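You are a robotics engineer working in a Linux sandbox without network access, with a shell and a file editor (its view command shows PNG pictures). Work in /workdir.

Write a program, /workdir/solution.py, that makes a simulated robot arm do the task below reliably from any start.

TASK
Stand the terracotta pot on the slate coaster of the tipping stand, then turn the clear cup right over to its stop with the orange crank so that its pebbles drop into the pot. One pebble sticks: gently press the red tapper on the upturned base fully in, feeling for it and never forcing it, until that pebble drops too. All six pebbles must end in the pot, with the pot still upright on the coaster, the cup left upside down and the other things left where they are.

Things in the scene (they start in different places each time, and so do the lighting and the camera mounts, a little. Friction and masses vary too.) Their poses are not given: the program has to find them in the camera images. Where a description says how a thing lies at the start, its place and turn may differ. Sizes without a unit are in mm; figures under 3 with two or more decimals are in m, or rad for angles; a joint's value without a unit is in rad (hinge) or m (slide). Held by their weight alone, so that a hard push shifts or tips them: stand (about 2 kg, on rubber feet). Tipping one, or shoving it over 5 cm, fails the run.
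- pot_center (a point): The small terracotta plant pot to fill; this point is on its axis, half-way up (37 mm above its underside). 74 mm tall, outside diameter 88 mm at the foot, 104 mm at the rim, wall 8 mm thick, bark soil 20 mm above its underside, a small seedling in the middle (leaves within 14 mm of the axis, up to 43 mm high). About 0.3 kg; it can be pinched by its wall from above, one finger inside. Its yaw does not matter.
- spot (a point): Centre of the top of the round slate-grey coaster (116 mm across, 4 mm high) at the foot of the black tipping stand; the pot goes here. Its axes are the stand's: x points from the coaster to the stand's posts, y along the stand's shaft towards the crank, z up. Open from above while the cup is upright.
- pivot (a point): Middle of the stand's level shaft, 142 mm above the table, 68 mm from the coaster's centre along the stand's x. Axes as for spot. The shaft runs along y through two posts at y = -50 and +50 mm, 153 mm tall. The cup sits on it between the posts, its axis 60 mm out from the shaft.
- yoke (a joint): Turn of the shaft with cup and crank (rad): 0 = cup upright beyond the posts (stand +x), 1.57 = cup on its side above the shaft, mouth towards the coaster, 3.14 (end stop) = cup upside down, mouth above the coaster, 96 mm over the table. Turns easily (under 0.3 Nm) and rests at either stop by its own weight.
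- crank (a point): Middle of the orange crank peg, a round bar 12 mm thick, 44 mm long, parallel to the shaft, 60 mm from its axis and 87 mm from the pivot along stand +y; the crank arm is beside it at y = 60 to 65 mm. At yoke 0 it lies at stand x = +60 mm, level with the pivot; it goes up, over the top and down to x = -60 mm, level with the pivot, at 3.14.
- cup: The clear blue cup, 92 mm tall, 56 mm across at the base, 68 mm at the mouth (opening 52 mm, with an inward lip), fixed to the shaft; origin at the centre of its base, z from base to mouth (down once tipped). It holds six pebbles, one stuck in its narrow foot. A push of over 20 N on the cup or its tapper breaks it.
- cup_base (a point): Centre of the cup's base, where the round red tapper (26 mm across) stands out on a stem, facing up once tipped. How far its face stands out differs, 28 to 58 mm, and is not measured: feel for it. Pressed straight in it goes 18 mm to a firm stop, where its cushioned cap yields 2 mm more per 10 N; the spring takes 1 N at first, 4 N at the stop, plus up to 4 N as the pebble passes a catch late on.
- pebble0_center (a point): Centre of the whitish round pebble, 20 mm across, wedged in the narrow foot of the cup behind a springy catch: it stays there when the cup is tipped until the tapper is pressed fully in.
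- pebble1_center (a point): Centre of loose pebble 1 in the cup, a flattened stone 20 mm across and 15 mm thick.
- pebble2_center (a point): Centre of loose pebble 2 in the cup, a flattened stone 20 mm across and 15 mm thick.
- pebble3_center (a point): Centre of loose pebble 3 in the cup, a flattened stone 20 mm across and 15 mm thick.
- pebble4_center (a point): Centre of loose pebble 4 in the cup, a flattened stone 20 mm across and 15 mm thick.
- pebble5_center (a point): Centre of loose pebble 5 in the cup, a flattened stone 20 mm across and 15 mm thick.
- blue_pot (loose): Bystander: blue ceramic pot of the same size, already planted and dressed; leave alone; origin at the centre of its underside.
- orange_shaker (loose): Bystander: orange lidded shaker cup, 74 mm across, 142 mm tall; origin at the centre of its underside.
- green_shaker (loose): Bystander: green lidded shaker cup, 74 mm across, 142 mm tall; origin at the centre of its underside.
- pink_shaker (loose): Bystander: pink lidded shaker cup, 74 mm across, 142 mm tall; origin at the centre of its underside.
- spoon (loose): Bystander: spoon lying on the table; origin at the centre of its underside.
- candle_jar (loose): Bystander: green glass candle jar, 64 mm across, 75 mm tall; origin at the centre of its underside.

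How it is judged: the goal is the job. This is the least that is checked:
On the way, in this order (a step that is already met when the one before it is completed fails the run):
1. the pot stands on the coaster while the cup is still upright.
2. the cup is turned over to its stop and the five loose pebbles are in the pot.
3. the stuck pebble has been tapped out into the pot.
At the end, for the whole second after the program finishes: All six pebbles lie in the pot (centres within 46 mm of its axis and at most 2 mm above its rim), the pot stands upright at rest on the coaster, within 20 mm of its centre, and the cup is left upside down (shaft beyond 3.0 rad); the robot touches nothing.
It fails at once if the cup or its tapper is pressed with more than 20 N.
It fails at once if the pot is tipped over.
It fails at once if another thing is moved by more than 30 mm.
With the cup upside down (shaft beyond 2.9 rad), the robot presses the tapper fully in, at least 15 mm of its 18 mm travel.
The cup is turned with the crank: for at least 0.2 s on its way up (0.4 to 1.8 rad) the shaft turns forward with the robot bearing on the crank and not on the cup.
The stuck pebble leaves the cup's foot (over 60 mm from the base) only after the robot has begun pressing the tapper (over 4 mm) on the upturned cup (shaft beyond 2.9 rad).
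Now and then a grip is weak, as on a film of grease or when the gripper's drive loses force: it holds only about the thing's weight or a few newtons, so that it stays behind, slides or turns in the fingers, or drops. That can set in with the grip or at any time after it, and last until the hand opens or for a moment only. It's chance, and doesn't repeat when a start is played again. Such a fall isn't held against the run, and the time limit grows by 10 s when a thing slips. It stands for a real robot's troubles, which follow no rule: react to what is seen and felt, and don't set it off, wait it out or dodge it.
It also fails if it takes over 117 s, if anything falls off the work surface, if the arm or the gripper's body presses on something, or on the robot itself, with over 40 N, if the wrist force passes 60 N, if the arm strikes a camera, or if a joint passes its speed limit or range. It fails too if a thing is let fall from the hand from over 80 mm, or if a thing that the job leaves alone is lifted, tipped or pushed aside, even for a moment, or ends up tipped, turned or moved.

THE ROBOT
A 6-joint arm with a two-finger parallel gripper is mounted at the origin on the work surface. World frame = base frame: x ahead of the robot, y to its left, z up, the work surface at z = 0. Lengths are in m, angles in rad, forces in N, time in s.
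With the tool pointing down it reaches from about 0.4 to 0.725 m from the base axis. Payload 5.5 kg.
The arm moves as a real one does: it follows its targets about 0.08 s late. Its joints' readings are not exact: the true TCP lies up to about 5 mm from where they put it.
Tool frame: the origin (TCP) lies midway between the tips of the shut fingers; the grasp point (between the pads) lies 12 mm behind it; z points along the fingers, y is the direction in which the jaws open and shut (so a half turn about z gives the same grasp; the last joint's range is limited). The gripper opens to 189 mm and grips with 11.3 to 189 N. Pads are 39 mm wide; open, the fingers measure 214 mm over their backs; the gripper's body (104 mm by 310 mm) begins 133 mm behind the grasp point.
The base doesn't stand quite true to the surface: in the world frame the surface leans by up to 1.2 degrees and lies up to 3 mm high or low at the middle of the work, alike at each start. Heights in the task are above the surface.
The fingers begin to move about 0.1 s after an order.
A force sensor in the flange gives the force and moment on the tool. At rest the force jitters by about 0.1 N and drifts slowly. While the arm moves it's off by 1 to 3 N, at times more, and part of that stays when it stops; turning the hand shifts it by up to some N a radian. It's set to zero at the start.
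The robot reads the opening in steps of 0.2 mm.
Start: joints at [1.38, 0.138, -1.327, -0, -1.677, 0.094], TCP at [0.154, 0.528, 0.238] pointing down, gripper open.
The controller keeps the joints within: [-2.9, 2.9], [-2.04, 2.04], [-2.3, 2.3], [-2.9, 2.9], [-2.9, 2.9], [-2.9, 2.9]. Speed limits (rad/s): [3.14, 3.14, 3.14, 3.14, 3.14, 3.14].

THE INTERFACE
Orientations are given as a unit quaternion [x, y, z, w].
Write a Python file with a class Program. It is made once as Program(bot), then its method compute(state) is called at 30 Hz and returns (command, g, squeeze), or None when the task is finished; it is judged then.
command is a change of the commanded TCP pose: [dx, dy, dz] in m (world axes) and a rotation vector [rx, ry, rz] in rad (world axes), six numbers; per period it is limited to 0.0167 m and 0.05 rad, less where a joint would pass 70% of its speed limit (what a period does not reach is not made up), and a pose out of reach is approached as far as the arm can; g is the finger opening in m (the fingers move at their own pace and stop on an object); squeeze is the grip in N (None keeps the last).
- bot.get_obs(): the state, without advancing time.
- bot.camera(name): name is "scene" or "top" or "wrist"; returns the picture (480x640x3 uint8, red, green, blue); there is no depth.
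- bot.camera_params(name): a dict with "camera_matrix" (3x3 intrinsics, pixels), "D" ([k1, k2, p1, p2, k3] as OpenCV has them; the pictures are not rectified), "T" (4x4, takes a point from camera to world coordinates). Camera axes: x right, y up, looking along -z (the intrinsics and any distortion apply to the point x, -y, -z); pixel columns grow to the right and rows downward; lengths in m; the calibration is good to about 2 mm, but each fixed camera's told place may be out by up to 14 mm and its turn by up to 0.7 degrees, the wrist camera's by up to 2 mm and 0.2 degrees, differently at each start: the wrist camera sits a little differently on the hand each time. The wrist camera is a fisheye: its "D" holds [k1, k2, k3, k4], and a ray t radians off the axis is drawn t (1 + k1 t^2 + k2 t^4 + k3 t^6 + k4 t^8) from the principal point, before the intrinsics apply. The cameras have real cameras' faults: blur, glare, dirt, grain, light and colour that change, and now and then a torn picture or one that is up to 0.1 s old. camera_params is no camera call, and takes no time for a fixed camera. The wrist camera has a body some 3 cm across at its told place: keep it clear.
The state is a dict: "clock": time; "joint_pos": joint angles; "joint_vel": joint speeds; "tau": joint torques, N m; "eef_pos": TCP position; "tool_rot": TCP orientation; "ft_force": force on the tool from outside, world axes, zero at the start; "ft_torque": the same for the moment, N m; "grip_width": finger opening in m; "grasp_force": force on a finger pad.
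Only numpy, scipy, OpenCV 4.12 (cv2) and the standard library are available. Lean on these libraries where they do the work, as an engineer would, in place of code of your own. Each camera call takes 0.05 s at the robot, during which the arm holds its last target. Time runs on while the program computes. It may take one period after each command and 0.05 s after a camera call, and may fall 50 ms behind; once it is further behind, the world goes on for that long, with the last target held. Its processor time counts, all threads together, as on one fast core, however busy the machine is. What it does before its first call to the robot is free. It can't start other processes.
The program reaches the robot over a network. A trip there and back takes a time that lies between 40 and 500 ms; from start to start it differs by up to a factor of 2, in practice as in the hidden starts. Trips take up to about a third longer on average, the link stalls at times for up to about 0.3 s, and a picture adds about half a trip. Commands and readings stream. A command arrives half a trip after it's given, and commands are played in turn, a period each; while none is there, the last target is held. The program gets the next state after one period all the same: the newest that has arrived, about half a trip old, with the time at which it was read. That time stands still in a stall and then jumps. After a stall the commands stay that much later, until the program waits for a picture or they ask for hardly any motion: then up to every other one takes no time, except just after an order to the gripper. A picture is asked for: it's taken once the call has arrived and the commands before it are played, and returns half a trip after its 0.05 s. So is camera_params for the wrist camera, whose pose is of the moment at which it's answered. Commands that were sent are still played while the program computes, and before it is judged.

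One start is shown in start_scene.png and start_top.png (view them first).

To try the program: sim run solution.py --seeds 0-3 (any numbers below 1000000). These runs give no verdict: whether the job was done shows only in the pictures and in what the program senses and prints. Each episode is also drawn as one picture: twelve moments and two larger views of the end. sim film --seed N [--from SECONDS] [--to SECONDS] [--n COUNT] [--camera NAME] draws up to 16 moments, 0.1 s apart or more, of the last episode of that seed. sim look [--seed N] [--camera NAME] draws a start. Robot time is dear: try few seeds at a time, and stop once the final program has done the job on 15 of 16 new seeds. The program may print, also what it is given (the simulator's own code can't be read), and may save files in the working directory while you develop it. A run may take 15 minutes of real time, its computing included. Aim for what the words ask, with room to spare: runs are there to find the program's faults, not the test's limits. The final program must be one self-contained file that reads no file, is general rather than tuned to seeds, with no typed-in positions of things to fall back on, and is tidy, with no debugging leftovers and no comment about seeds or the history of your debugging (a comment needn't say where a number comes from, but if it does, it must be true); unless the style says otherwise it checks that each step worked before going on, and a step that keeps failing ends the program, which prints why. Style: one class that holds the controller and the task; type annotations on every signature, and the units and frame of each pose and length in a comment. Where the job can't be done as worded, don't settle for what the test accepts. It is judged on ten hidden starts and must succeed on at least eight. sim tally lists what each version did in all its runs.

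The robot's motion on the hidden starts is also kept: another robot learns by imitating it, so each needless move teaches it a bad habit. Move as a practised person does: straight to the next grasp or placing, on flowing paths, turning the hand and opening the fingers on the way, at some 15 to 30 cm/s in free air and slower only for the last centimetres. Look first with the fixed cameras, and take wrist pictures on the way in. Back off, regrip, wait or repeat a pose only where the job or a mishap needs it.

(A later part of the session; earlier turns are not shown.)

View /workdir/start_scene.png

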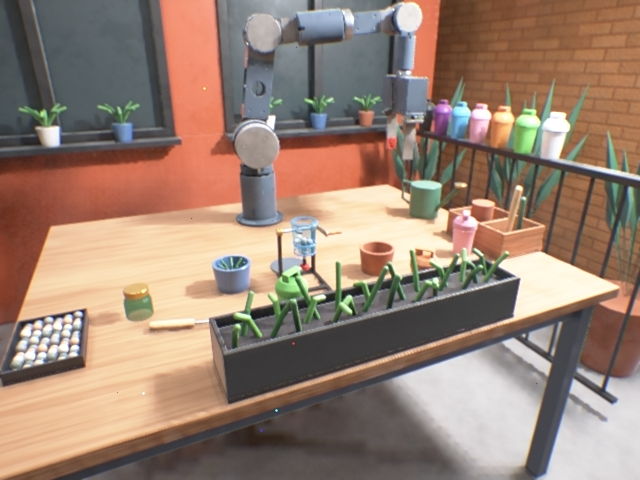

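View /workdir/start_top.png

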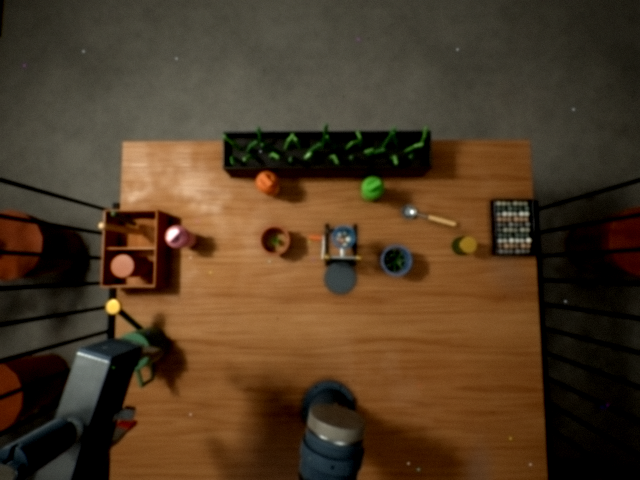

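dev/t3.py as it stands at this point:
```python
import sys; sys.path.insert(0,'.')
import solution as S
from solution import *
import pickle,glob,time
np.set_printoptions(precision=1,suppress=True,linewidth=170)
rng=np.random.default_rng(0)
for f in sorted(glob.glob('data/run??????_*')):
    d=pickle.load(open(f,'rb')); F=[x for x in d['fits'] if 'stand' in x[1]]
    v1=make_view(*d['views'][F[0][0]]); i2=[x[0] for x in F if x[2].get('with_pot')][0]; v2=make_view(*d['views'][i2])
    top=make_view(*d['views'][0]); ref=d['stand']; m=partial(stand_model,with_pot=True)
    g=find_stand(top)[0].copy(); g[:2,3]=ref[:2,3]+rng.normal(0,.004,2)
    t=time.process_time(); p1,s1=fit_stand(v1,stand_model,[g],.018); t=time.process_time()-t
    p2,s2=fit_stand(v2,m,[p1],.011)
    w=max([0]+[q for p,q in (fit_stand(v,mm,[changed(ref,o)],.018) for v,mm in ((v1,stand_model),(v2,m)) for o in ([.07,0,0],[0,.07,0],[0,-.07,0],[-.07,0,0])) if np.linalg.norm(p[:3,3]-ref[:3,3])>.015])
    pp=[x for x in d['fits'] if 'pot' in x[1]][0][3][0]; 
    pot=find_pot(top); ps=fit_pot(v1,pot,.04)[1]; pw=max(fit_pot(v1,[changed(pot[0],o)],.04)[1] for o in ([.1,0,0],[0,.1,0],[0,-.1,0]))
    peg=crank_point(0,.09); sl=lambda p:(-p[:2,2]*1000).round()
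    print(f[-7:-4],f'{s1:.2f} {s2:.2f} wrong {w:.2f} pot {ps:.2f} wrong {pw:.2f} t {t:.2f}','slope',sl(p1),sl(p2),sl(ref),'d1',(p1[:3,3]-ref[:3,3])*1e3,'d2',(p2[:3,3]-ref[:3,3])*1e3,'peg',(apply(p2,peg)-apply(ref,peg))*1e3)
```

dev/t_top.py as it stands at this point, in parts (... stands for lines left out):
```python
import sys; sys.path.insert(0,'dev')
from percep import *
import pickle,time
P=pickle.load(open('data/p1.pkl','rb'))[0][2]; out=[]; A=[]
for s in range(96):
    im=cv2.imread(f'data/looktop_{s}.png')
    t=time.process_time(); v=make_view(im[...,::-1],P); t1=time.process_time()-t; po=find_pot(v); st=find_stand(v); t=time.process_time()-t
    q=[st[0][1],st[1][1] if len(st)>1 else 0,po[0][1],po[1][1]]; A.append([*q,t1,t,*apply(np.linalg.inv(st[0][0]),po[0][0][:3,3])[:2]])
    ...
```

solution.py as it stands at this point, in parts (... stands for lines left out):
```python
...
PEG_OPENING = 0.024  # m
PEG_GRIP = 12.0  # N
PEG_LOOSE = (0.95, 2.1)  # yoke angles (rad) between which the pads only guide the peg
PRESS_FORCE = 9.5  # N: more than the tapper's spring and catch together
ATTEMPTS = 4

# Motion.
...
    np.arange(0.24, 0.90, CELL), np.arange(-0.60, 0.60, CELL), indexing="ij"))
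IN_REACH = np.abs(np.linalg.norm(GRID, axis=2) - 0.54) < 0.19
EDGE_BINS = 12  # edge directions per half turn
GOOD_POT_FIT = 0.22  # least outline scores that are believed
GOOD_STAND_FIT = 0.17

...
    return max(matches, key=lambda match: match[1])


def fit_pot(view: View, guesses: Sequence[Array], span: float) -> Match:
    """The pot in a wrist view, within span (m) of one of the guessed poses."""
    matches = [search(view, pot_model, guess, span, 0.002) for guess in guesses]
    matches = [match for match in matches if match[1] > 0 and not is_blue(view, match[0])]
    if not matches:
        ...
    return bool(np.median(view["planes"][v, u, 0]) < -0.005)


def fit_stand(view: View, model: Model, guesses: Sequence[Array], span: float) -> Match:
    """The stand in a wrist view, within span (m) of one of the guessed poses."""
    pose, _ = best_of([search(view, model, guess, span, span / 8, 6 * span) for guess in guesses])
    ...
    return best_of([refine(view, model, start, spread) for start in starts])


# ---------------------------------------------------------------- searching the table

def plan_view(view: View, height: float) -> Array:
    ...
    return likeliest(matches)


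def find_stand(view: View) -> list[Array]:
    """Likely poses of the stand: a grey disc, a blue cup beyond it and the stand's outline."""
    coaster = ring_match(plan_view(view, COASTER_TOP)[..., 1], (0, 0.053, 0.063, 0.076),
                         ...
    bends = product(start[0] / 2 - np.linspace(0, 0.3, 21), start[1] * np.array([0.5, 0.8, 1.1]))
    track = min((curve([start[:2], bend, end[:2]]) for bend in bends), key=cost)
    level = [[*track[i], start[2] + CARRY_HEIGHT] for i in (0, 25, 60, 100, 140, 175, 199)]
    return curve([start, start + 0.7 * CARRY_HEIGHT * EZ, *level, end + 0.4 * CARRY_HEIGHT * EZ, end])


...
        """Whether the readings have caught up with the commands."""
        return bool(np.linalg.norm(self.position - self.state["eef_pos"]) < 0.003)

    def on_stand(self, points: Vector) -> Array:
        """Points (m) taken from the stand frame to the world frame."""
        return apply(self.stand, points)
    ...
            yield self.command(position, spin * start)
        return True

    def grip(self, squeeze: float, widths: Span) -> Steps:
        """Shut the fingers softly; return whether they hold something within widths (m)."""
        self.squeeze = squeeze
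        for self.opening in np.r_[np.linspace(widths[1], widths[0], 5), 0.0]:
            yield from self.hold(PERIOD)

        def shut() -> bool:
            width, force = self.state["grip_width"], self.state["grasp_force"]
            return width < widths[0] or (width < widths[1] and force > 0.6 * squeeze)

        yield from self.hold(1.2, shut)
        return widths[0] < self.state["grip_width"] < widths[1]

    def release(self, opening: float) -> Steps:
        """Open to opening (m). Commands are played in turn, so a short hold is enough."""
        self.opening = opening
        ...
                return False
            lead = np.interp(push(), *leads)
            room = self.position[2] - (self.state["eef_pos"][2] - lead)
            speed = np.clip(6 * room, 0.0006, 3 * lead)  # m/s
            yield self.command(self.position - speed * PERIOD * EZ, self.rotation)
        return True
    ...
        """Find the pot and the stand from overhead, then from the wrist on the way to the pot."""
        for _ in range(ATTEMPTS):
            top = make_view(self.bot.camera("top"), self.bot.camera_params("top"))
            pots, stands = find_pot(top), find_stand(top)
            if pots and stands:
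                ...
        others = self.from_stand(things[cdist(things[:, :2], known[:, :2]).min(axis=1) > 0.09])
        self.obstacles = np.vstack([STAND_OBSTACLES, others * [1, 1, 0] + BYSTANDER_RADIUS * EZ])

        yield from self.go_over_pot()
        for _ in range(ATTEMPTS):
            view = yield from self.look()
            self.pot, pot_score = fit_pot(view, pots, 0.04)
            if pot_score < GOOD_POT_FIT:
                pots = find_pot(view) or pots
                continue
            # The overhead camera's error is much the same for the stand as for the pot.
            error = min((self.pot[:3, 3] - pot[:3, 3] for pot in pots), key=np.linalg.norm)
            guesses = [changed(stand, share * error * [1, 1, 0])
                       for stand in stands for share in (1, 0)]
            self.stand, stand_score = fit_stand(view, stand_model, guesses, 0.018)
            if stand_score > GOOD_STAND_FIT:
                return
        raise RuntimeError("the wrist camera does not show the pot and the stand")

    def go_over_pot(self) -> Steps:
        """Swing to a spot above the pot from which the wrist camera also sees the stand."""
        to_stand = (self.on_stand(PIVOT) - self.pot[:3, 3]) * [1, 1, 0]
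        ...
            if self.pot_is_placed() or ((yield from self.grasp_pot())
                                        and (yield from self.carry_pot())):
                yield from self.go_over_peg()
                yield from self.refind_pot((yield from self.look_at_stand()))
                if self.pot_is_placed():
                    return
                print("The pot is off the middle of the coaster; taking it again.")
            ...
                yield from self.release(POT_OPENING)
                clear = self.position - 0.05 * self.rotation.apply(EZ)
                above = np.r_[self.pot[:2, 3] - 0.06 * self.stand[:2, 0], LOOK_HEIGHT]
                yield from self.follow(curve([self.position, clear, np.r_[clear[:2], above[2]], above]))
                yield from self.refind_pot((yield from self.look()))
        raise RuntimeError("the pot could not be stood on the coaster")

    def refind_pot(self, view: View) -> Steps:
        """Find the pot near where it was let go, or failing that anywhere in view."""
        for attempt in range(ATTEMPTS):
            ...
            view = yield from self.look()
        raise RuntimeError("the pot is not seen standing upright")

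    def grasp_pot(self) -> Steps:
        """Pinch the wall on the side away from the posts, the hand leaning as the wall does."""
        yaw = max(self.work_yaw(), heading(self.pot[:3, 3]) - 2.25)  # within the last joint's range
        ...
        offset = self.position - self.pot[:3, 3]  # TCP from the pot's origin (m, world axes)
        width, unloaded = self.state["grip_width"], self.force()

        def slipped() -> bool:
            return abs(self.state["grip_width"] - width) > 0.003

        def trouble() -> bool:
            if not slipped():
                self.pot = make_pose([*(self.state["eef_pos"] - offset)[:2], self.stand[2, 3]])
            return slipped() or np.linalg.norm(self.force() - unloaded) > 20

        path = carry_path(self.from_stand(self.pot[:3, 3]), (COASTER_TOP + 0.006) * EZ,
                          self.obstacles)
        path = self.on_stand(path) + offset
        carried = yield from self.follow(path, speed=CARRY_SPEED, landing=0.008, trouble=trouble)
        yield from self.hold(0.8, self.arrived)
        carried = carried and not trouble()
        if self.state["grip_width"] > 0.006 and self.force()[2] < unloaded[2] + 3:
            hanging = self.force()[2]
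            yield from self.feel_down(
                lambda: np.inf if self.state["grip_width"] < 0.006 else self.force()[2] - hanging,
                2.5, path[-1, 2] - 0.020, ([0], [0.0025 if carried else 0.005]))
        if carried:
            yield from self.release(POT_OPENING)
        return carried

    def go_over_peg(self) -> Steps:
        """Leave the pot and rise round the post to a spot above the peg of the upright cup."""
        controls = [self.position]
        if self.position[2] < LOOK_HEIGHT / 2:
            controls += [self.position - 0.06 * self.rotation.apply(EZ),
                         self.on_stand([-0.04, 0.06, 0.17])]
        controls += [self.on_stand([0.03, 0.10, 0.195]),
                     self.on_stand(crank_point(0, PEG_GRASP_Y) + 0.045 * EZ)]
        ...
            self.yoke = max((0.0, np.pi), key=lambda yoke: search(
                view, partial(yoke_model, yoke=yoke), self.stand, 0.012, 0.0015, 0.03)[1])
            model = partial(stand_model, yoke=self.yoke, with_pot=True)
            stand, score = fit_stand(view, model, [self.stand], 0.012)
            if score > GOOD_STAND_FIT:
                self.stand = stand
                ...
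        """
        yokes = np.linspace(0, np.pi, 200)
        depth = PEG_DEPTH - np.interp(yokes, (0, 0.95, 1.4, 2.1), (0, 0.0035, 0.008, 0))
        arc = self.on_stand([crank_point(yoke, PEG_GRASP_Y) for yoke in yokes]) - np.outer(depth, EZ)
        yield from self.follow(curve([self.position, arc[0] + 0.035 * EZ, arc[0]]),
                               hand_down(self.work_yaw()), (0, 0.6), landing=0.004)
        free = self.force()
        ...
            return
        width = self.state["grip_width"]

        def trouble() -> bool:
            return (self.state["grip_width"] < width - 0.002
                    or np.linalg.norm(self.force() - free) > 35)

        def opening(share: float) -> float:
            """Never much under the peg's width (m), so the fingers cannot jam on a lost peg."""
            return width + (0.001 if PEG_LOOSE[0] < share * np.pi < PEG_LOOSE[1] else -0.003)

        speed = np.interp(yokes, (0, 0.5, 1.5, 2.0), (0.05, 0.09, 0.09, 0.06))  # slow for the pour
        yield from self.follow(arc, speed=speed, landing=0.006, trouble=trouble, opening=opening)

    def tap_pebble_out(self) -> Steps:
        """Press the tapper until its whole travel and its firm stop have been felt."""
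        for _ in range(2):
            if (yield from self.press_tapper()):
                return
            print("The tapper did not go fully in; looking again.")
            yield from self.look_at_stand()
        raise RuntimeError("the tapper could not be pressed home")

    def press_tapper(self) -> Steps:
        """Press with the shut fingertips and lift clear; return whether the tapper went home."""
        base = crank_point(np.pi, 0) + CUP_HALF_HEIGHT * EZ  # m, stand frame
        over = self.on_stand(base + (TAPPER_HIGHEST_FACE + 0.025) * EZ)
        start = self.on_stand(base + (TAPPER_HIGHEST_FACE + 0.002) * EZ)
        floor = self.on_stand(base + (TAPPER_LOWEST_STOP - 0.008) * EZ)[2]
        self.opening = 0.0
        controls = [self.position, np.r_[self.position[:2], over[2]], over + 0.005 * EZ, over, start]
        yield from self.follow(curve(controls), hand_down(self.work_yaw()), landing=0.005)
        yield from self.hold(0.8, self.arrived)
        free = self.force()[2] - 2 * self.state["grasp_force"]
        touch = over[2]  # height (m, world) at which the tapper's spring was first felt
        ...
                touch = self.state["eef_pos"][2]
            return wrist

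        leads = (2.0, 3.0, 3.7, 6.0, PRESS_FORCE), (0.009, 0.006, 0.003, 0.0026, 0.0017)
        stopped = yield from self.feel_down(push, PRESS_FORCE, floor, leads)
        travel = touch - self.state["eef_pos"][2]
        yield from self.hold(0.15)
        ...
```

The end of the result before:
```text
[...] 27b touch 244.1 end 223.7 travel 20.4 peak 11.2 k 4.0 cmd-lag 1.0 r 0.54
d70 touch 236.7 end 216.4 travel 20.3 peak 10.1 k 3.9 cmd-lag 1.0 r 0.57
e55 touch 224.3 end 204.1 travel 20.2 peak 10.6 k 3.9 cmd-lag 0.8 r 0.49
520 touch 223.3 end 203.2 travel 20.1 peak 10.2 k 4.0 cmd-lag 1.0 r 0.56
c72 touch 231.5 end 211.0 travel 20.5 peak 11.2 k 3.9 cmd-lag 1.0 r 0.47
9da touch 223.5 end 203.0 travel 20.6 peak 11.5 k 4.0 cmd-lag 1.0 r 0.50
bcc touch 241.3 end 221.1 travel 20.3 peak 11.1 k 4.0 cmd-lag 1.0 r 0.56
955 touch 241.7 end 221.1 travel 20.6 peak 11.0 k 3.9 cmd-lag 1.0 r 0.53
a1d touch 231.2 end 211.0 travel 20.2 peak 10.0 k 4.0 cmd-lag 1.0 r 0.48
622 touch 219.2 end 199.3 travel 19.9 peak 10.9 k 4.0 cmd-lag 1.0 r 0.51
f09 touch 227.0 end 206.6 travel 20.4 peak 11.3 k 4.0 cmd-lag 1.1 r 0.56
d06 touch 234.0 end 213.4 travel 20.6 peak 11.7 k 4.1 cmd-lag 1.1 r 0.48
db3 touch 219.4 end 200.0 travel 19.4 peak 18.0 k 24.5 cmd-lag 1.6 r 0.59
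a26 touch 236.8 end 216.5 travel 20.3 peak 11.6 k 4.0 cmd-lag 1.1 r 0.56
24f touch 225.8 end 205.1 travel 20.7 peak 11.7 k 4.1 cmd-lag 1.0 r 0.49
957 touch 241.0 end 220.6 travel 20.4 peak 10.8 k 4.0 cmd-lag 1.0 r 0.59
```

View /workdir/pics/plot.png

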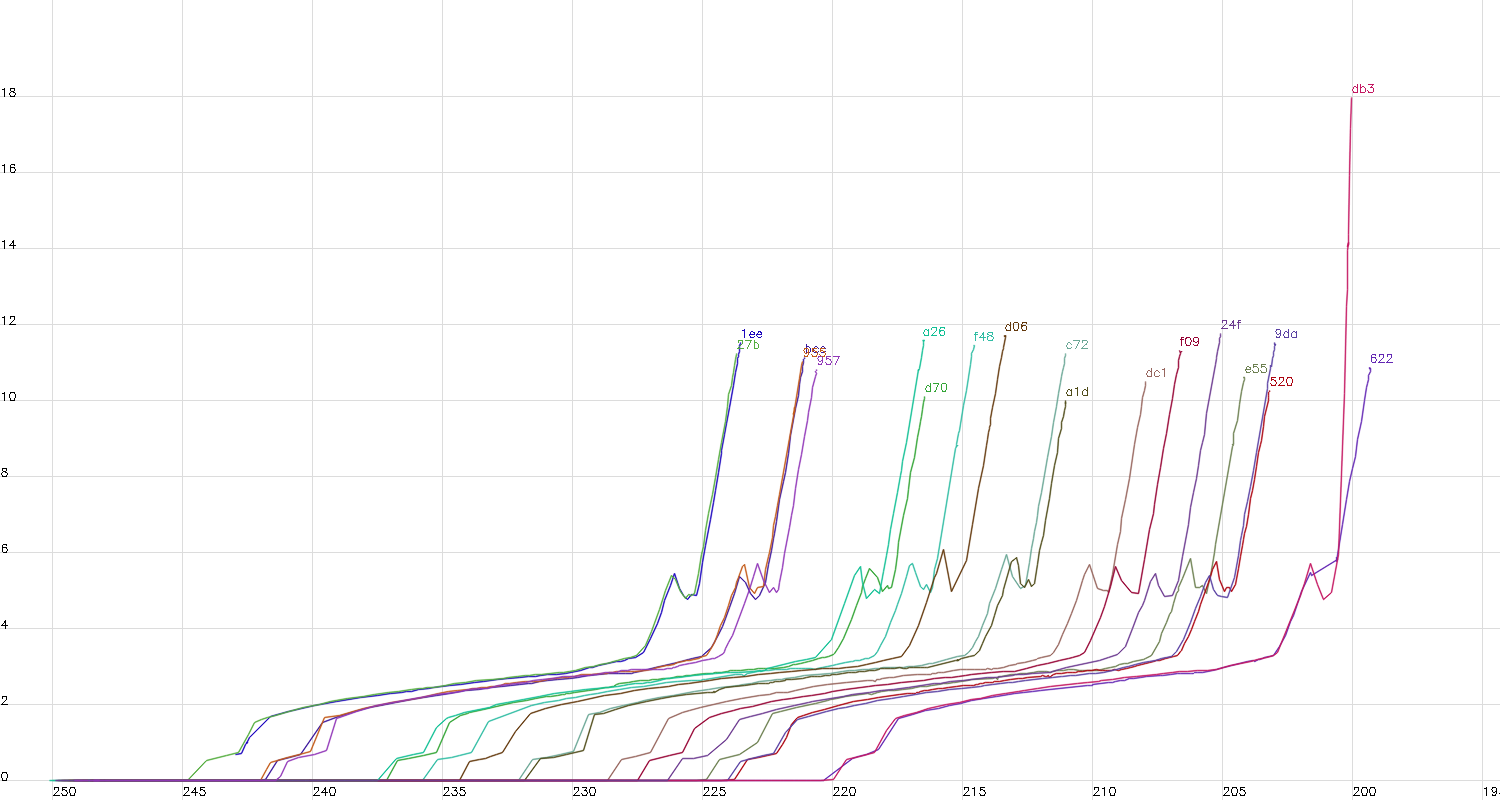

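```bash
cd /workdir; python3 - <<'E'
s=open('solution.py').read()
def rep(a,b):
    global s
    assert s.count(a)==1,a
    s=s.replace(a,b)
def between(a,b,new):
    global s
    i=s.index(a); j=s.index(b) if b else len(s); s=s[:i]+new+s[j:]
rep("PRESS_FORCE = 9.5  # N: more than the tapper's spring and catch together\n",
"""PRESS_FORCE = 8.2  # N: more than the tapper's spring and catch together
PRESS_LEADS = (  # push (N) against lead (m), small enough at the end for a rigid stop
    (2.0, 2.8, 3.2, 4.6), (0.009, 0.006, 0.003, 0.0012))
""")
rep("        leads = (2.0, 3.0, 3.7, 6.0, PRESS_FORCE), (0.009, 0.006, 0.003, 0.0026, 0.0017)\n","")
rep("PRESS_FORCE, floor, leads)","PRESS_FORCE, floor, PRESS_LEADS)")
rep("np.clip(6 * room, 0.0006, 3 * lead)","np.clip(6 * room, 0.0005, 3 * lead)")
rep("GOOD_POT_FIT = 0.22","GOOD_POT_FIT = 0.18")
between("def fit_stand","# ---------------------------------------------------------------- searching",'''def fit_stand(view: View, model: Model, guesses: Sequence[Array]) -> Match:
    """The stand in a wrist view, near one of the guessed poses."""
    pose, _ = best_of([search(view, model, guess, 0.018, 0.0015, 0.09) for guess in guesses])
    # Shadows and highlights run beside the true edges, so the fit is started at several places.
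    starts = [changed(pose, shift) for shift in 0.002 * np.array([0 * EX, EX, -EX, EY, -EY])]
    spread = (0.01, 0.01, 0.006, 0.009, 0.009, 0.05)
    return best_of([refine(view, model, start, spread) for start in starts])


''')
rep("fit_stand(view, model, [self.stand], 0.012)","fit_stand(view, model, [self.stand])")
between("""        yield from self.go_over_pot()
        for _""","    def go_over_pot",'''        yield from self.go_over_pot()
        view = yield from self.look()
        yield from self.refind_pot(view, pots)
        # The overhead camera's error (m) is much the same for the stand as for the pot.
        errors = [(self.pot[:3, 3] - pot[:3, 3]) * [1, 1, 0] for pot in pots]
        error = next((e for e in errors if np.linalg.norm(e) < 0.045), np.zeros(3))
        stands = [changed(stand, error) for stand in stands]
        stand, score = fit_stand(view, stand_model, stands)
        # In glare the overhead estimate will do: the stand is seen again before it is touched.
        self.stand = stand if score > GOOD_STAND_FIT else stands[0]

''')
between("    def refind_pot","    def grasp_pot",'''    def refind_pot(self, view: View, guesses: list[Array]) -> Steps:
        """Fit the pot near the guessed poses, or failing that anywhere in a new picture."""
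        for _ in range(ATTEMPTS):
            pot, score = fit_pot(view, guesses)
            if score > GOOD_POT_FIT:
                self.pot = pot
                return
            view = yield from self.look()
            guesses = [self.pot, *find_pot(view)]
        raise RuntimeError("the wrist camera does not show the pot standing upright")

''')
rep("def fit_pot(view: View, guesses: Sequence[Array], span: float) -> Match:","def fit_pot(view: View, guesses: Sequence[Array]) -> Match:")
rep("The pot in a wrist view, within span (m) of one of the guessed poses.","The pot in a wrist view, near one of the guessed poses.")
rep("search(view, pot_model, guess, span, 0.002)","search(view, pot_model, guess, 0.046, 0.002)")
rep("""                yield from self.refind_pot((yield from self.look_at_stand()))
""","""                view = yield from self.look_at_stand()
                yield from self.refind_pot(view, [self.pot])
""")
rep("""                yield from self.follow(curve([self.position, clear, np.r_[clear[:2], above[2]], above]))
                yield from self.refind_pot((yield from self.look()))
""","""                controls = [self.position, clear, np.r_[clear[:2], LOOK_HEIGHT], above]
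                yield from self.follow(curve(controls))
                view = yield from self.look()
                yield from self.refind_pot(view, [self.pot])
""")
between("    def grip(self","    def release",'''    def grip(self, squeeze: float, widths: Span) -> Steps:
        """Shut the fingers softly; return whether they firmly hold a width within widths (m)."""
        self.squeeze = squeeze
        for opening in (*np.linspace(widths[1], widths[0], 5), 0.0):
            self.opening = opening
            yield from self.hold(PERIOD)

        def holding() -> bool:
            return widths[0] < self.state["grip_width"] < widths[1] and self.gripping()

        yield from self.hold(1.5, lambda: holding() or self.state["grip_width"] < widths[0])
        return holding()

''')
rep("""    def on_stand(self""","""    def gripping(self) -> bool:
        \"\"\"Whether the pads feel a fair share of the commanded squeeze.\"\"\"
        return self.state["grasp_force"] > 0.5 * self.squeeze

    def on_stand(self""")
between("        def slipped()","    def go_over_peg",'''        def trouble() -> bool:
            if abs(self.state["grip_width"] - width) > 0.003 or not self.gripping():
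                return True
            self.pot = make_pose([*(self.state["eef_pos"] - offset)[:2], self.stand[2, 3]])
            return bool(np.linalg.norm(self.force() - unloaded) > 20)

        start = self.from_stand(self.pot[:3, 3])
        end = (COASTER_TOP + 0.006) * EZ
        path = self.on_stand(carry_path(start, end, self.obstacles)) + offset
        carried = yield from self.follow(path, speed=CARRY_SPEED, landing=0.008, trouble=trouble)
        yield from self.hold(0.8, self.arrived)
        carried = carried and not trouble()
        hanging = self.force()[2]

        def support() -> float:
            """How much of the load (N) has left the hand: all of it once the pot is gone."""
            return self.force()[2] - hanging if self.state["grip_width"] > 0.006 else np.inf

        if hanging < unloaded[2] + 3:  # not already pressing on the coaster
            lead = 0.0025 if carried else 0.005  # m
            yield from self.feel_down(support, 2.5, path[-1, 2] - 0.020, ([0], [lead]))
        if carried:
            yield from self.release(POT_OPENING)
        return carried

''')
rep("""    return curve([start, start + 0.7 * CARRY_HEIGHT * EZ, *level, end + 0.4 * CARRY_HEIGHT * EZ, end])""",
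"""    up = CARRY_HEIGHT * EZ
    return curve([start, start + 0.7 * up, *level, end + 0.4 * up, end])""")
rep("""        arc = self.on_stand([crank_point(yoke, PEG_GRASP_Y) for yoke in yokes]) - np.outer(depth, EZ)
""","""        peg = self.on_stand([crank_point(yoke, PEG_GRASP_Y) for yoke in yokes])
        arc = peg - np.outer(depth, EZ)  # TCP (m, world frame)
""")
rep("""        controls = [self.position, np.r_[self.position[:2], over[2]], over + 0.005 * EZ, over, start]
        yield from self.follow(curve(controls), hand_down(self.work_yaw()), landing=0.005)
""","""        risen = np.r_[self.position[:2], over[2]]
        yield from self.follow(curve([self.position, risen, over + 0.005 * EZ, over, start]),
                               hand_down(self.work_yaw()), landing=0.005)
""")
open('solution.py','w').write(s)
E
awk 'length>100' solution.py; sed -i 's/\[g\],.018)/[g])/; s/\[p1\],.011)/[p1])/; s/\],.018)/])/; s/pot,.04)/pot)/; s/\],.04)/])/' dev/t3.py; OMP_NUM_THREADS=1 python3 dev/t3.py
cat > dev/t5.py <<'E'
import sys; sys.path.insert(0,'.'); sys.path.insert(0,'dev')
import solution as S, percep as O, pickle, cv2, numpy as np
P=pickle.load(open('data/p1.pkl','rb'))[0][2]
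for s in range(96):
    im=cv2.imread(f'data/looktop_{s}.png')[...,::-1]; v=S.make_view(im,P); o=O.make_view(im,P)
    for n in ('find_pot','find_stand'):
        a=getattr(S,n)(v); b=getattr(O,n)(o)[0][0]; d=[round(float(np.abs(x-b)[:2,3].max()),3) for x in a]; y=[round(float(abs(x-b)[1,0]),2) for x in a]
        if len(a)!=1 or d[0]>.008 or y[0]>.08: print(s,n,d,y)
E
python3 dev/t5.py
```

```bash
cd /workdir; sed -n '/^class Program/,$p' solution.py
```

```text
dc1 0.41 0.38 wrong 0.20 pot 0.38 wrong 0.15 t 0.20 slope [16.  7.] [22. 16.] [18. 18.] d1 [ 1.  -0.6 -2.9] d2 [ 3.   0.4 -2. ] peg [ 2.2  0.9 -1.7]
1ee 0.35 0.35 wrong 0.20 pot 0.49 wrong 0.31 t 0.18 slope [14. -1.] [ 9. 11.] [ 8. 17.] d1 [ 1.7 -4.  -4.5] d2 [1.9 0.5 2. ] peg [1.8 1.  2. ]
f48 0.33 0.30 wrong 0.21 pot 0.29 wrong 0.20 t 0.20 slope [11. 20.] [11. 20.] [19. 20.] d1 [-0.9 -0.5 -4.5] d2 [ 1.3  0.1 -1.9] peg [ 2.6 -1.1 -3.2]
27b 0.38 0.32 wrong 0.16 pot 0.39 wrong 0.17 t 0.19 slope [15. 16.] [13. 16.] [11. 20.] d1 [ 1.3  2.8 -2.2] d2 [ 0.1 -0.5 -0.7] peg [-0.9  1.8 -0.7]
d70 0.42 0.38 wrong 0.20 pot 0.42 wrong 0.18 t 0.19 slope [20. 17.] [10. 15.] [11. 12.] d1 [-2.5  1.5 -5.1] d2 [-0.6  0.7 -2.6] peg [-1.3  1.4 -2.5]
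e55 0.38 0.35 wrong 0.20 pot 0.38 wrong 0.30 t 0.17 slope [11. 14.] [11. 18.] [15. 22.] d1 [-0.1  1.5 -2.3] d2 [0.9 1.1 0.2] peg [ 1.7  1.4 -0.8]
520 0.19 0.27 wrong 0.14 pot 0.38 wrong 0.13 t 0.16 slope [19. 14.] [ 5. 22.] [10. 14.] d1 [ 2.6 -0.3 -1.3] d2 [-2.1  0.2  0.2] peg [-1.5 -0.8  0.1]
c72 0.41 0.33 wrong 0.19 pot 0.39 wrong 0.18 t 0.21 slope [16. 14.] [10. 18.] [22. 21.] d1 [-0.4  1.7 -2.3] d2 [ 1.6  1.7 -1.3] peg [ 3.1  2.4 -3.1]
9da 0.37 0.35 wrong 0.18 pot 0.40 wrong 0.20 t 0.19 slope [13. 11.] [20. 16.] [18. 17.] d1 [ 0.1  0.1 -4.2] d2 [ 2.1  0.1 -2.9] peg [ 0.9  1.1 -2.7]
bcc 0.40 0.36 wrong 0.19 pot 0.40 wrong 0.17 t 0.19 slope [12. 15.] [10. 17.] [13. 20.] d1 [-0.4  2.  -3.6] d2 [1.1 1.5 0.8] peg [0.9 2.7 0.2]
955 0.41 0.37 wrong 0.19 pot 0.38 wrong 0.15 t 0.19 slope [11. 19.] [13. 16.] [14. 17.] d1 [-0.9  1.9 -4.5] d2 [ 0.6 -0.3 -1.5] peg [ 0.2  0.7 -1.6]
a1d 0.37 0.24 wrong 0.14 pot 0.36 wrong 0.13 t 0.25 slope [15. 18.] [15. 17.] [16. 16.] d1 [ 3.4 -0.5 -2.8] d2 [ 2.7  2.1 -2.3] peg [ 2.9  1.9 -2.3]
622 0.40 0.37 wrong 0.19 pot 0.38 wrong 0.17 t 0.17 slope [14. 20.] [13. 18.] [23. 19.] d1 [-3.2  3.6 -4.1] d2 [ 0.4  1.4 -3.8] peg [ 1.4  2.1 -5.1]
f09 0.42 0.35 wrong 0.24 pot 0.40 wrong 0.19 t 0.21 slope [14. 15.] [ 8. 16.] [12. 19.] d1 [-0.6  0.6 -1.2] d2 [1.  0.4 0.6] peg [ 1.1  1.5 -0. ]
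d06 0.40 0.31 wrong 0.15 pot 0.41 wrong 0.21 t 0.23 slope [ 9. 13.] [ 9. 13.] [11. 19.] d1 [-0.6 -3.4 -3.7] d2 [ 2.7 -0.4  0.9] peg [ 3.2 -0.7  0.4]
db3 0.45 0.38 wrong 0.19 pot 0.45 wrong 0.23 t 0.22 slope [10. 17.] [10. 17.] [10. 14.] d1 [-2.7  2.3 -5. ] d2 [-1.4  0.1 -0.5] peg [-1.4  0.  -0.4]
a26 0.40 0.37 wrong 0.23 pot 0.41 wrong 0.19 t 0.18 slope [23.  8.] [20. 14.] [15. 21.] d1 [ 2.9 -3.6 -1.6] d2 [ 1.  -2.2 -0.2] peg [ 0.2 -0.7 -0.2]
24f 0.44 0.36 wrong 0.19 pot 0.42 wrong 0.16 t 0.16 slope [14.  8.] [14. 15.] [15. 16.] d1 [-1.2 -1.6 -4.5] d2 [ 2.5 -0.7 -0.4] peg [ 2.7 -0.7 -0.6]
957 0.35 0.23 wrong 0.15 pot 0.45 wrong 0.16 t 0.19 slope [3. 3.] [16. 18.] [18. 17.] d1 [ 2.2 -2.1 -4.6] d2 [ 0.1  0.4 -1.1] peg [-0.3  0.9 -1.2]
8 find_stand [0.0, 0.006] [0.01, 0.2]
13 find_stand [0.003, 0.144] [0.02, 0.07]
27 find_pot [0.0, 0.088] [0.0, 0.0]
27 find_stand [0.003, 0.179] [0.03, 0.19]
47 find_pot [0.002, 0.72, 0.074] [0.0, 0.0, 0.0]
50 find_stand [0.0, 0.244] [0.03, 0.67]
51 find_pot [0.006, 0.378] [0.0, 0.0]
54 find_pot [0.0, 0.096] [0.0, 0.0]
56 find_pot [0.002, 0.368] [0.0, 0.0]
60 find_stand [0.003, 0.003, 0.003] [0.04, 0.14, 1.01]
61 find_pot [0.0, 0.066] [0.0, 0.0]
66 find_pot [0.0, 0.06] [0.0, 0.0]
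67 find_pot [0.002, 0.242, 0.26] [0.0, 0.0, 0.0]
68 find_stand [0.0, 0.419, 0.015] [0.01, 1.08, 0.17]
69 find_pot [0.002, 0.076] [0.0, 0.0]
69 find_stand [0.0, 0.357, 0.003] [0.01, 0.5, 1.11]
72 find_stand [0.0, 0.003, 0.308] [0.0, 0.07, 0.92]
79 find_stand [0.003, 0.221] [0.05, 0.56]
81 find_stand [0.0, 0.152] [0.0, 0.11]
85 find_stand [0.003, 0.006] [0.02, 0.1]
88 find_stand [0.003, 0.009, 0.305] [0.01, 0.14, 0.92]
```

```text
class Program:
    """The controller and the task: generators that yield one command for each period."""

    def __init__(self, bot: Any) -> None:
        cv2.setNumThreads(1)
        self.bot = bot
        self.state = bot.get_obs()
        self.position = np.array(self.state["eef_pos"])  # commanded TCP (m, world frame)
        self.rotation = Rotation.from_quat(self.state["tool_rot"])  # commanded, tool to world
        self.opening = POT_OPENING  # commanded (m)
        self.squeeze = POT_GRIP  # commanded (N)
        self.forces: deque[Array] = deque(maxlen=4)  # latest wrist forces (N, world axes)
        self.lens = bot.camera_params("wrist")
        self.mount = np.linalg.inv(self.tool_pose()) @ self.lens["T"]  # camera to tool frame
        self.stand = np.eye(4)  # pose of the stand
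        self.pot = np.eye(4)  # pose of the pot
        self.yoke = 0.0  # turn of the shaft (rad) when last seen
        self.obstacles = STAND_OBSTACLES  # rows x, y, radius (m, stand frame)
        self.steps = self.task()

    def compute(self, state: dict[str, Any]) -> Command | None:
        self.state = state
        self.forces.append(np.array(state["ft_force"]))
        try:
            return next(self.steps, None)
        except RuntimeError as reason:
            print(f"Stopped: {reason}")
            return None

    # ------------------------------------------------------------ sensing

    def tool_pose(self) -> Array:
        """Measured pose of the tool."""
        turn = Rotation.from_quat(self.state["tool_rot"]).as_rotvec()
        return make_pose(self.state["eef_pos"], turn)

    def force(self) -> Array:
        """Wrist force (N, world axes), averaged over the latest readings."""
        return np.mean(self.forces, axis=0)

    def arrived(self) -> bool:
        """Whether the readings have caught up with the commands."""
        return bool(np.linalg.norm(self.position - self.state["eef_pos"]) < 0.003)

    def gripping(self) -> bool:
        """Whether the pads feel a fair share of the commanded squeeze."""
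        return self.state["grasp_force"] > 0.5 * self.squeeze

    def on_stand(self, points: Vector) -> Array:
        """Points (m) taken from the stand frame to the world frame."""
        return apply(self.stand, points)

    def from_stand(self, points: Vector) -> Array:
        """Points (m) taken from the world frame to the stand frame."""
        return apply(np.linalg.inv(self.stand), points)

    def look(self) -> Steps:
        """Let the arm come to rest and return a wrist view."""
        yield from self.hold(0.17)
        image = self.bot.camera("wrist")
        self.state = self.bot.get_obs()
        tool = self.tool_pose()
        if not self.arrived():  # a command went beyond what the arm could do
            self.position, self.rotation = tool[:3, 3], Rotation.from_matrix(tool[:3, :3])
        return make_view(image, {**self.lens, "T": tool @ self.mount, "tool": tool,
                                 "opening": self.state["grip_width"]})

    # ------------------------------------------------------------ controller

    def command(self, position: Array, rotation: Rotation) -> Command:
        """One period's command, to a TCP position (m) and orientation in the world frame."""
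        change = np.r_[position - self.position, (rotation * self.rotation.inv()).as_rotvec()]
        self.position, self.rotation = position, rotation
        return change, self.opening, self.squeeze

    def hold(self, duration: float, until: Callable[[], bool] | None = None) -> Steps:
        """Keep still for duration (s), or until the condition is met."""
        for _ in range(round(duration / PERIOD)):
            if until and until():
                return
            yield self.command(self.position, self.rotation)

    def follow(self, path: Array, rotation: Rotation | None = None, turn: Span = (0, 1),
               speed: float | Array = TRAVEL_SPEED, landing: float = 0.0,
               trouble: Callable[[], bool] | None = None,
               opening: Callable[[float], float] | None = None) -> Steps:
        """Run along path (m, world frame); return False if trouble() cut the move short.

        The hand turns to rotation over the share turn of the way, and the last landing (m) is
        slow. opening, if given, is the fingers' opening (m) for each share of the way.
        """
        length = distances(path)
        start = self.rotation
        swing = np.zeros(3) if rotation is None else (rotation * start.inv()).as_rotvec()
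        share = np.interp(length / length[-1], turn, (0, 1))
        turned = 0.6 * share + 0.2 * (1 - np.cos(np.pi * share))
        turn_rate = np.gradient(turned, length) * np.linalg.norm(swing)  # rad/m
        limit = np.minimum(speed, TURN_SPEED / (turn_rate + 1e-6))
        limit = np.where(length > length[-1] - landing, limit.clip(max=LANDING_SPEED), limit)
        for done in schedule(path, limit):
            if trouble and trouble():
                return False
            if opening:
                self.opening = opening(done / length[-1])
            position = np.array([np.interp(done, length, axis) for axis in path.T])
            spin = Rotation.from_rotvec(np.interp(done, length, turned) * swing)
            yield self.command(position, spin * start)
        return True

    def grip(self, squeeze: float, widths: Span) -> Steps:
        """Shut the fingers softly; return whether they firmly hold a width within widths (m)."""
        self.squeeze = squeeze
        for opening in (*np.linspace(widths[1], widths[0], 5), 0.0):
            self.opening = opening
            yield from self.hold(PERIOD)

        def holding() -> bool:
            return widths[0] < self.state["grip_width"] < widths[1] and self.gripping()

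        yield from self.hold(1.5, lambda: holding() or self.state["grip_width"] < widths[0])
        return holding()

    def release(self, opening: float) -> Steps:
        """Open to opening (m). Commands are played in turn, so a short hold is enough."""
        self.opening = opening
        yield from self.hold(0.2)

    def feel_down(self, push: Callable[[], float], threshold: float, floor: float,
                  leads: tuple[Vector, Vector]) -> Steps:
        """Lower the TCP until push() passes threshold (N); False if it gets to floor (m, world z).

        Readings come late, so the target may only run ahead of the newest one by a lead (m)
        that shrinks as the push grows; leads is a table of (pushes, leads). That bounds the
        force however slow the link is.
        """
        while push() < threshold:
            if self.position[2] < floor:
                return False
            lead = np.interp(push(), *leads)
            room = self.position[2] - (self.state["eef_pos"][2] - lead)
            speed = np.clip(6 * room, 0.0005, 3 * lead)  # m/s
            yield self.command(self.position - speed * PERIOD * EZ, self.rotation)
        return True

    # ------------------------------------------------------------ task

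    def task(self) -> Steps:
        yield from self.survey()
        yield from self.place_pot()
        yield from self.turn_cup()
        yield from self.tap_pebble_out()
        print("Done: the pot is on the coaster, the cup is turned and the tapper was pressed home.")

    def work_yaw(self) -> float:
        """Yaw (rad, world) of the hand for all grasps: jaws across the shaft, camera to -y."""
        return heading(self.stand[:3, 0]) - np.pi / 2

    def survey(self) -> Steps:
        """Find the pot and the stand from overhead, then from the wrist on the way to the pot."""
        for _ in range(ATTEMPTS):
            top = make_view(self.bot.camera("top"), self.bot.camera_params("top"))
            pots, stands = find_pot(top), find_stand(top)
            if pots and stands:
                break
        else:
            raise RuntimeError("the overhead camera does not show the pot and the stand")
        self.pot, self.stand = pots[0], stands[0]
        things = find_round_things(top)
        known = np.vstack([self.pot[:3, 3], self.on_stand([[0, 0, 0], crank_point(0, 0)])])
        others = self.from_stand(things[cdist(things[:, :2], known[:, :2]).min(axis=1) > 0.09])
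        self.obstacles = np.vstack([STAND_OBSTACLES, others * [1, 1, 0] + BYSTANDER_RADIUS * EZ])

        yield from self.go_over_pot()
        view = yield from self.look()
        yield from self.refind_pot(view, pots)
        # The overhead camera's error (m) is much the same for the stand as for the pot.
        errors = [(self.pot[:3, 3] - pot[:3, 3]) * [1, 1, 0] for pot in pots]
        error = next((e for e in errors if np.linalg.norm(e) < 0.045), np.zeros(3))
        stands = [changed(stand, error) for stand in stands]
        stand, score = fit_stand(view, stand_model, stands)
        # In glare the overhead estimate will do: the stand is seen again before it is touched.
        self.stand = stand if score > GOOD_STAND_FIT else stands[0]

    def go_over_pot(self) -> Steps:
        """Swing to a spot above the pot from which the wrist camera also sees the stand."""
        to_stand = (self.on_stand(PIVOT) - self.pot[:3, 3]) * [1, 1, 0]
        passes_stand = to_stand[1] > 0
        ahead = unit(np.cross(to_stand, EZ)) * (1 if passes_stand else -1)
        goal = self.pot[:3, 3] - 0.06 * ahead + 0.3 * passes_stand * to_stand + LOOK_HEIGHT * EZ
        middle = 0.58 * unit((goal + self.position) * [1, 1, 0]) + 0.25 * EZ
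        yaw = heading(ahead) - (0 if passes_stand else 0.5)
        yield from self.follow(curve([self.position, middle, goal]), hand_down(yaw))

    def pot_is_placed(self) -> bool:
        return bool(np.linalg.norm(self.from_stand(self.pot[:3, 3])[:2]) < PLACE_TOLERANCE)

    def place_pot(self) -> Steps:
        """Move the pot until the picture taken above the crank shows it on the coaster."""
        for _ in range(2 * ATTEMPTS):
            if self.pot_is_placed() or ((yield from self.grasp_pot())
                                        and (yield from self.carry_pot())):
                yield from self.go_over_peg()
                view = yield from self.look_at_stand()
                yield from self.refind_pot(view, [self.pot])
                if self.pot_is_placed():
                    return
                print("The pot is off the middle of the coaster; taking it again.")
            else:
                print("The pot slipped; looking for it again.")
                yield from self.release(POT_OPENING)
                clear = self.position - 0.05 * self.rotation.apply(EZ)
                above = np.r_[self.pot[:2, 3] - 0.06 * self.stand[:2, 0], LOOK_HEIGHT]
                controls = [self.position, clear, np.r_[clear[:2], LOOK_HEIGHT], above]
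                yield from self.follow(curve(controls))
                view = yield from self.look()
                yield from self.refind_pot(view, [self.pot])
        raise RuntimeError("the pot could not be stood on the coaster")

    def refind_pot(self, view: View, guesses: list[Array]) -> Steps:
        """Fit the pot near the guessed poses, or failing that anywhere in a new picture."""
        for _ in range(ATTEMPTS):
            pot, score = fit_pot(view, guesses)
            if score > GOOD_POT_FIT:
                self.pot = pot
                return
            view = yield from self.look()
            guesses = [self.pot, *find_pot(view)]
        raise RuntimeError("the wrist camera does not show the pot standing upright")

    def grasp_pot(self) -> Steps:
        """Pinch the wall on the side away from the posts, the hand leaning as the wall does."""
        yaw = max(self.work_yaw(), heading(self.pot[:3, 3]) - 2.25)  # within the last joint's range
        rotation = hand_down(yaw, POT_WALL_SLOPE)
        goal = self.pot[:3, 3] + POT_GRASP_RADIUS * hand_down(yaw).apply(EY) + POT_GRASP_HEIGHT * EZ
        back = -rotation.apply(EZ)
        controls = [self.position, goal + 0.13 * back, goal + 0.06 * back, goal]
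        if self.from_stand(self.position)[0] > PIVOT[0] > self.from_stand(goal)[0]:
            controls.insert(1, np.r_[goal[:2], self.position[2] + 0.02])  # over the shaft
        self.opening = POT_OPENING
        yield from self.follow(curve(controls), rotation, (0, 0.8), landing=0.006)
        return (yield from self.grip(POT_GRIP, (0.006, 0.020)))

    def carry_pot(self) -> Steps:
        """Carry the pot to the coaster and set it down; False if it slipped on the way."""
        offset = self.position - self.pot[:3, 3]  # TCP from the pot's origin (m, world axes)
        width, unloaded = self.state["grip_width"], self.force()

        def trouble() -> bool:
            if abs(self.state["grip_width"] - width) > 0.003 or not self.gripping():
                return True
            self.pot = make_pose([*(self.state["eef_pos"] - offset)[:2], self.stand[2, 3]])
            return bool(np.linalg.norm(self.force() - unloaded) > 20)

        start = self.from_stand(self.pot[:3, 3])
        end = (COASTER_TOP + 0.006) * EZ
        path = self.on_stand(carry_path(start, end, self.obstacles)) + offset
        carried = yield from self.follow(path, speed=CARRY_SPEED, landing=0.008, trouble=trouble)
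        yield from self.hold(0.8, self.arrived)
        carried = carried and not trouble()
        hanging = self.force()[2]

        def support() -> float:
            """How much of the load (N) has left the hand: all of it once the pot is gone."""
            return self.force()[2] - hanging if self.state["grip_width"] > 0.006 else np.inf

        if hanging < unloaded[2] + 3:  # not already pressing on the coaster
            lead = 0.0025 if carried else 0.005  # m
            yield from self.feel_down(support, 2.5, path[-1, 2] - 0.020, ([0], [lead]))
        if carried:
            yield from self.release(POT_OPENING)
        return carried

    def go_over_peg(self) -> Steps:
        """Leave the pot and rise round the post to a spot above the peg of the upright cup."""
        controls = [self.position]
        if self.position[2] < LOOK_HEIGHT / 2:
            controls += [self.position - 0.06 * self.rotation.apply(EZ),
                         self.on_stand([-0.04, 0.06, 0.17])]
        controls += [self.on_stand([0.03, 0.10, 0.195]),
                     self.on_stand(crank_point(0, PEG_GRASP_Y) + 0.045 * EZ)]
        yield from self.follow(curve(controls), hand_down(self.work_yaw()), (0.2, 1),
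                               opening=lambda share: POT_OPENING if share < 0.4 else PEG_OPENING)

    def look_at_stand(self) -> Steps:
        """See at which stop the cup rests and refit the stand; return the wrist view."""
        for _ in range(ATTEMPTS):
            view = yield from self.look()
            self.yoke = max((0.0, np.pi), key=lambda yoke: search(
                view, partial(yoke_model, yoke=yoke), self.stand, 0.012, 0.0015, 0.03)[1])
            model = partial(stand_model, yoke=self.yoke, with_pot=True)
            stand, score = fit_stand(view, model, [self.stand])
            if score > GOOD_STAND_FIT:
                self.stand = stand
                return view
        raise RuntimeError("the stand is not seen where it was")

    def turn_cup(self) -> Steps:
        """Crank until a wrist picture shows the cup upside down."""
        for _ in range(ATTEMPTS):
            yield from self.crank()
            yield from self.release(PEG_OPENING)
            yield from self.follow(curve([self.position, self.position + 0.055 * EZ]))
            yield from self.look_at_stand()
            if self.yoke > np.pi / 2:
                return
            print("The cup is still upright; taking the crank again.")
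        raise RuntimeError("the cup could not be turned over")

    def crank(self) -> Steps:
        """Take the peg lightly between the pads and lead it over the top to the stop.

        The turning peg rolls along a pad that pinches it, which would bear down on the stand.
        So the hand rises a little with that roll on the way up, and over the top the pads open
        by a hair and only guide the peg.
        """
        yokes = np.linspace(0, np.pi, 200)
        depth = PEG_DEPTH - np.interp(yokes, (0, 0.95, 1.4, 2.1), (0, 0.0035, 0.008, 0))
        peg = self.on_stand([crank_point(yoke, PEG_GRASP_Y) for yoke in yokes])
        arc = peg - np.outer(depth, EZ)  # TCP (m, world frame)
        yield from self.follow(curve([self.position, arc[0] + 0.035 * EZ, arc[0]]),
                               hand_down(self.work_yaw()), (0, 0.6), landing=0.004)
        free = self.force()
        if not (yield from self.grip(PEG_GRIP, (0.009, 0.017))):
            return
        width = self.state["grip_width"]

        def trouble() -> bool:
            return (self.state["grip_width"] < width - 0.002
                    or np.linalg.norm(self.force() - free) > 35)

        def opening(share: float) -> float:
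            """Never much under the peg's width (m), so the fingers cannot jam on a lost peg."""
            return width + (0.001 if PEG_LOOSE[0] < share * np.pi < PEG_LOOSE[1] else -0.003)

        speed = np.interp(yokes, (0, 0.5, 1.5, 2.0), (0.05, 0.09, 0.09, 0.06))  # slow for the pour
        yield from self.follow(arc, speed=speed, landing=0.006, trouble=trouble, opening=opening)

    def tap_pebble_out(self) -> Steps:
        """Press the tapper until its whole travel and its firm stop have been felt."""
        for _ in range(2):
            if (yield from self.press_tapper()):
                return
            print("The tapper did not go fully in; looking again.")
            yield from self.look_at_stand()
        raise RuntimeError("the tapper could not be pressed home")

    def press_tapper(self) -> Steps:
        """Press with the shut fingertips and lift clear; return whether the tapper went home."""
        base = crank_point(np.pi, 0) + CUP_HALF_HEIGHT * EZ  # m, stand frame
        over = self.on_stand(base + (TAPPER_HIGHEST_FACE + 0.025) * EZ)
        start = self.on_stand(base + (TAPPER_HIGHEST_FACE + 0.002) * EZ)
        floor = self.on_stand(base + (TAPPER_LOWEST_STOP - 0.008) * EZ)[2]
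        self.opening = 0.0
        risen = np.r_[self.position[:2], over[2]]
        yield from self.follow(curve([self.position, risen, over + 0.005 * EZ, over, start]),
                               hand_down(self.work_yaw()), landing=0.005)
        yield from self.hold(0.8, self.arrived)
        free = self.force()[2] - 2 * self.state["grasp_force"]
        touch = over[2]  # height (m, world) at which the tapper's spring was first felt

        def push() -> float:
            """Force on the tapper (N): the two pads share it, and read it better than the wrist."""
            nonlocal touch
            pads = 2 * self.state["grasp_force"]
            wrist = self.state["ft_force"][2] - free
            if pads > 0.2:
                return max(pads, wrist - 1.0)
            if wrist < 1.5:
                touch = self.state["eef_pos"][2]
            return wrist

        stopped = yield from self.feel_down(push, PRESS_FORCE, floor, PRESS_LEADS)
        travel = touch - self.state["eef_pos"][2]
        yield from self.hold(0.15)
        yield from self.follow(curve([self.position, over]))
        return stopped and travel > 0.015
```

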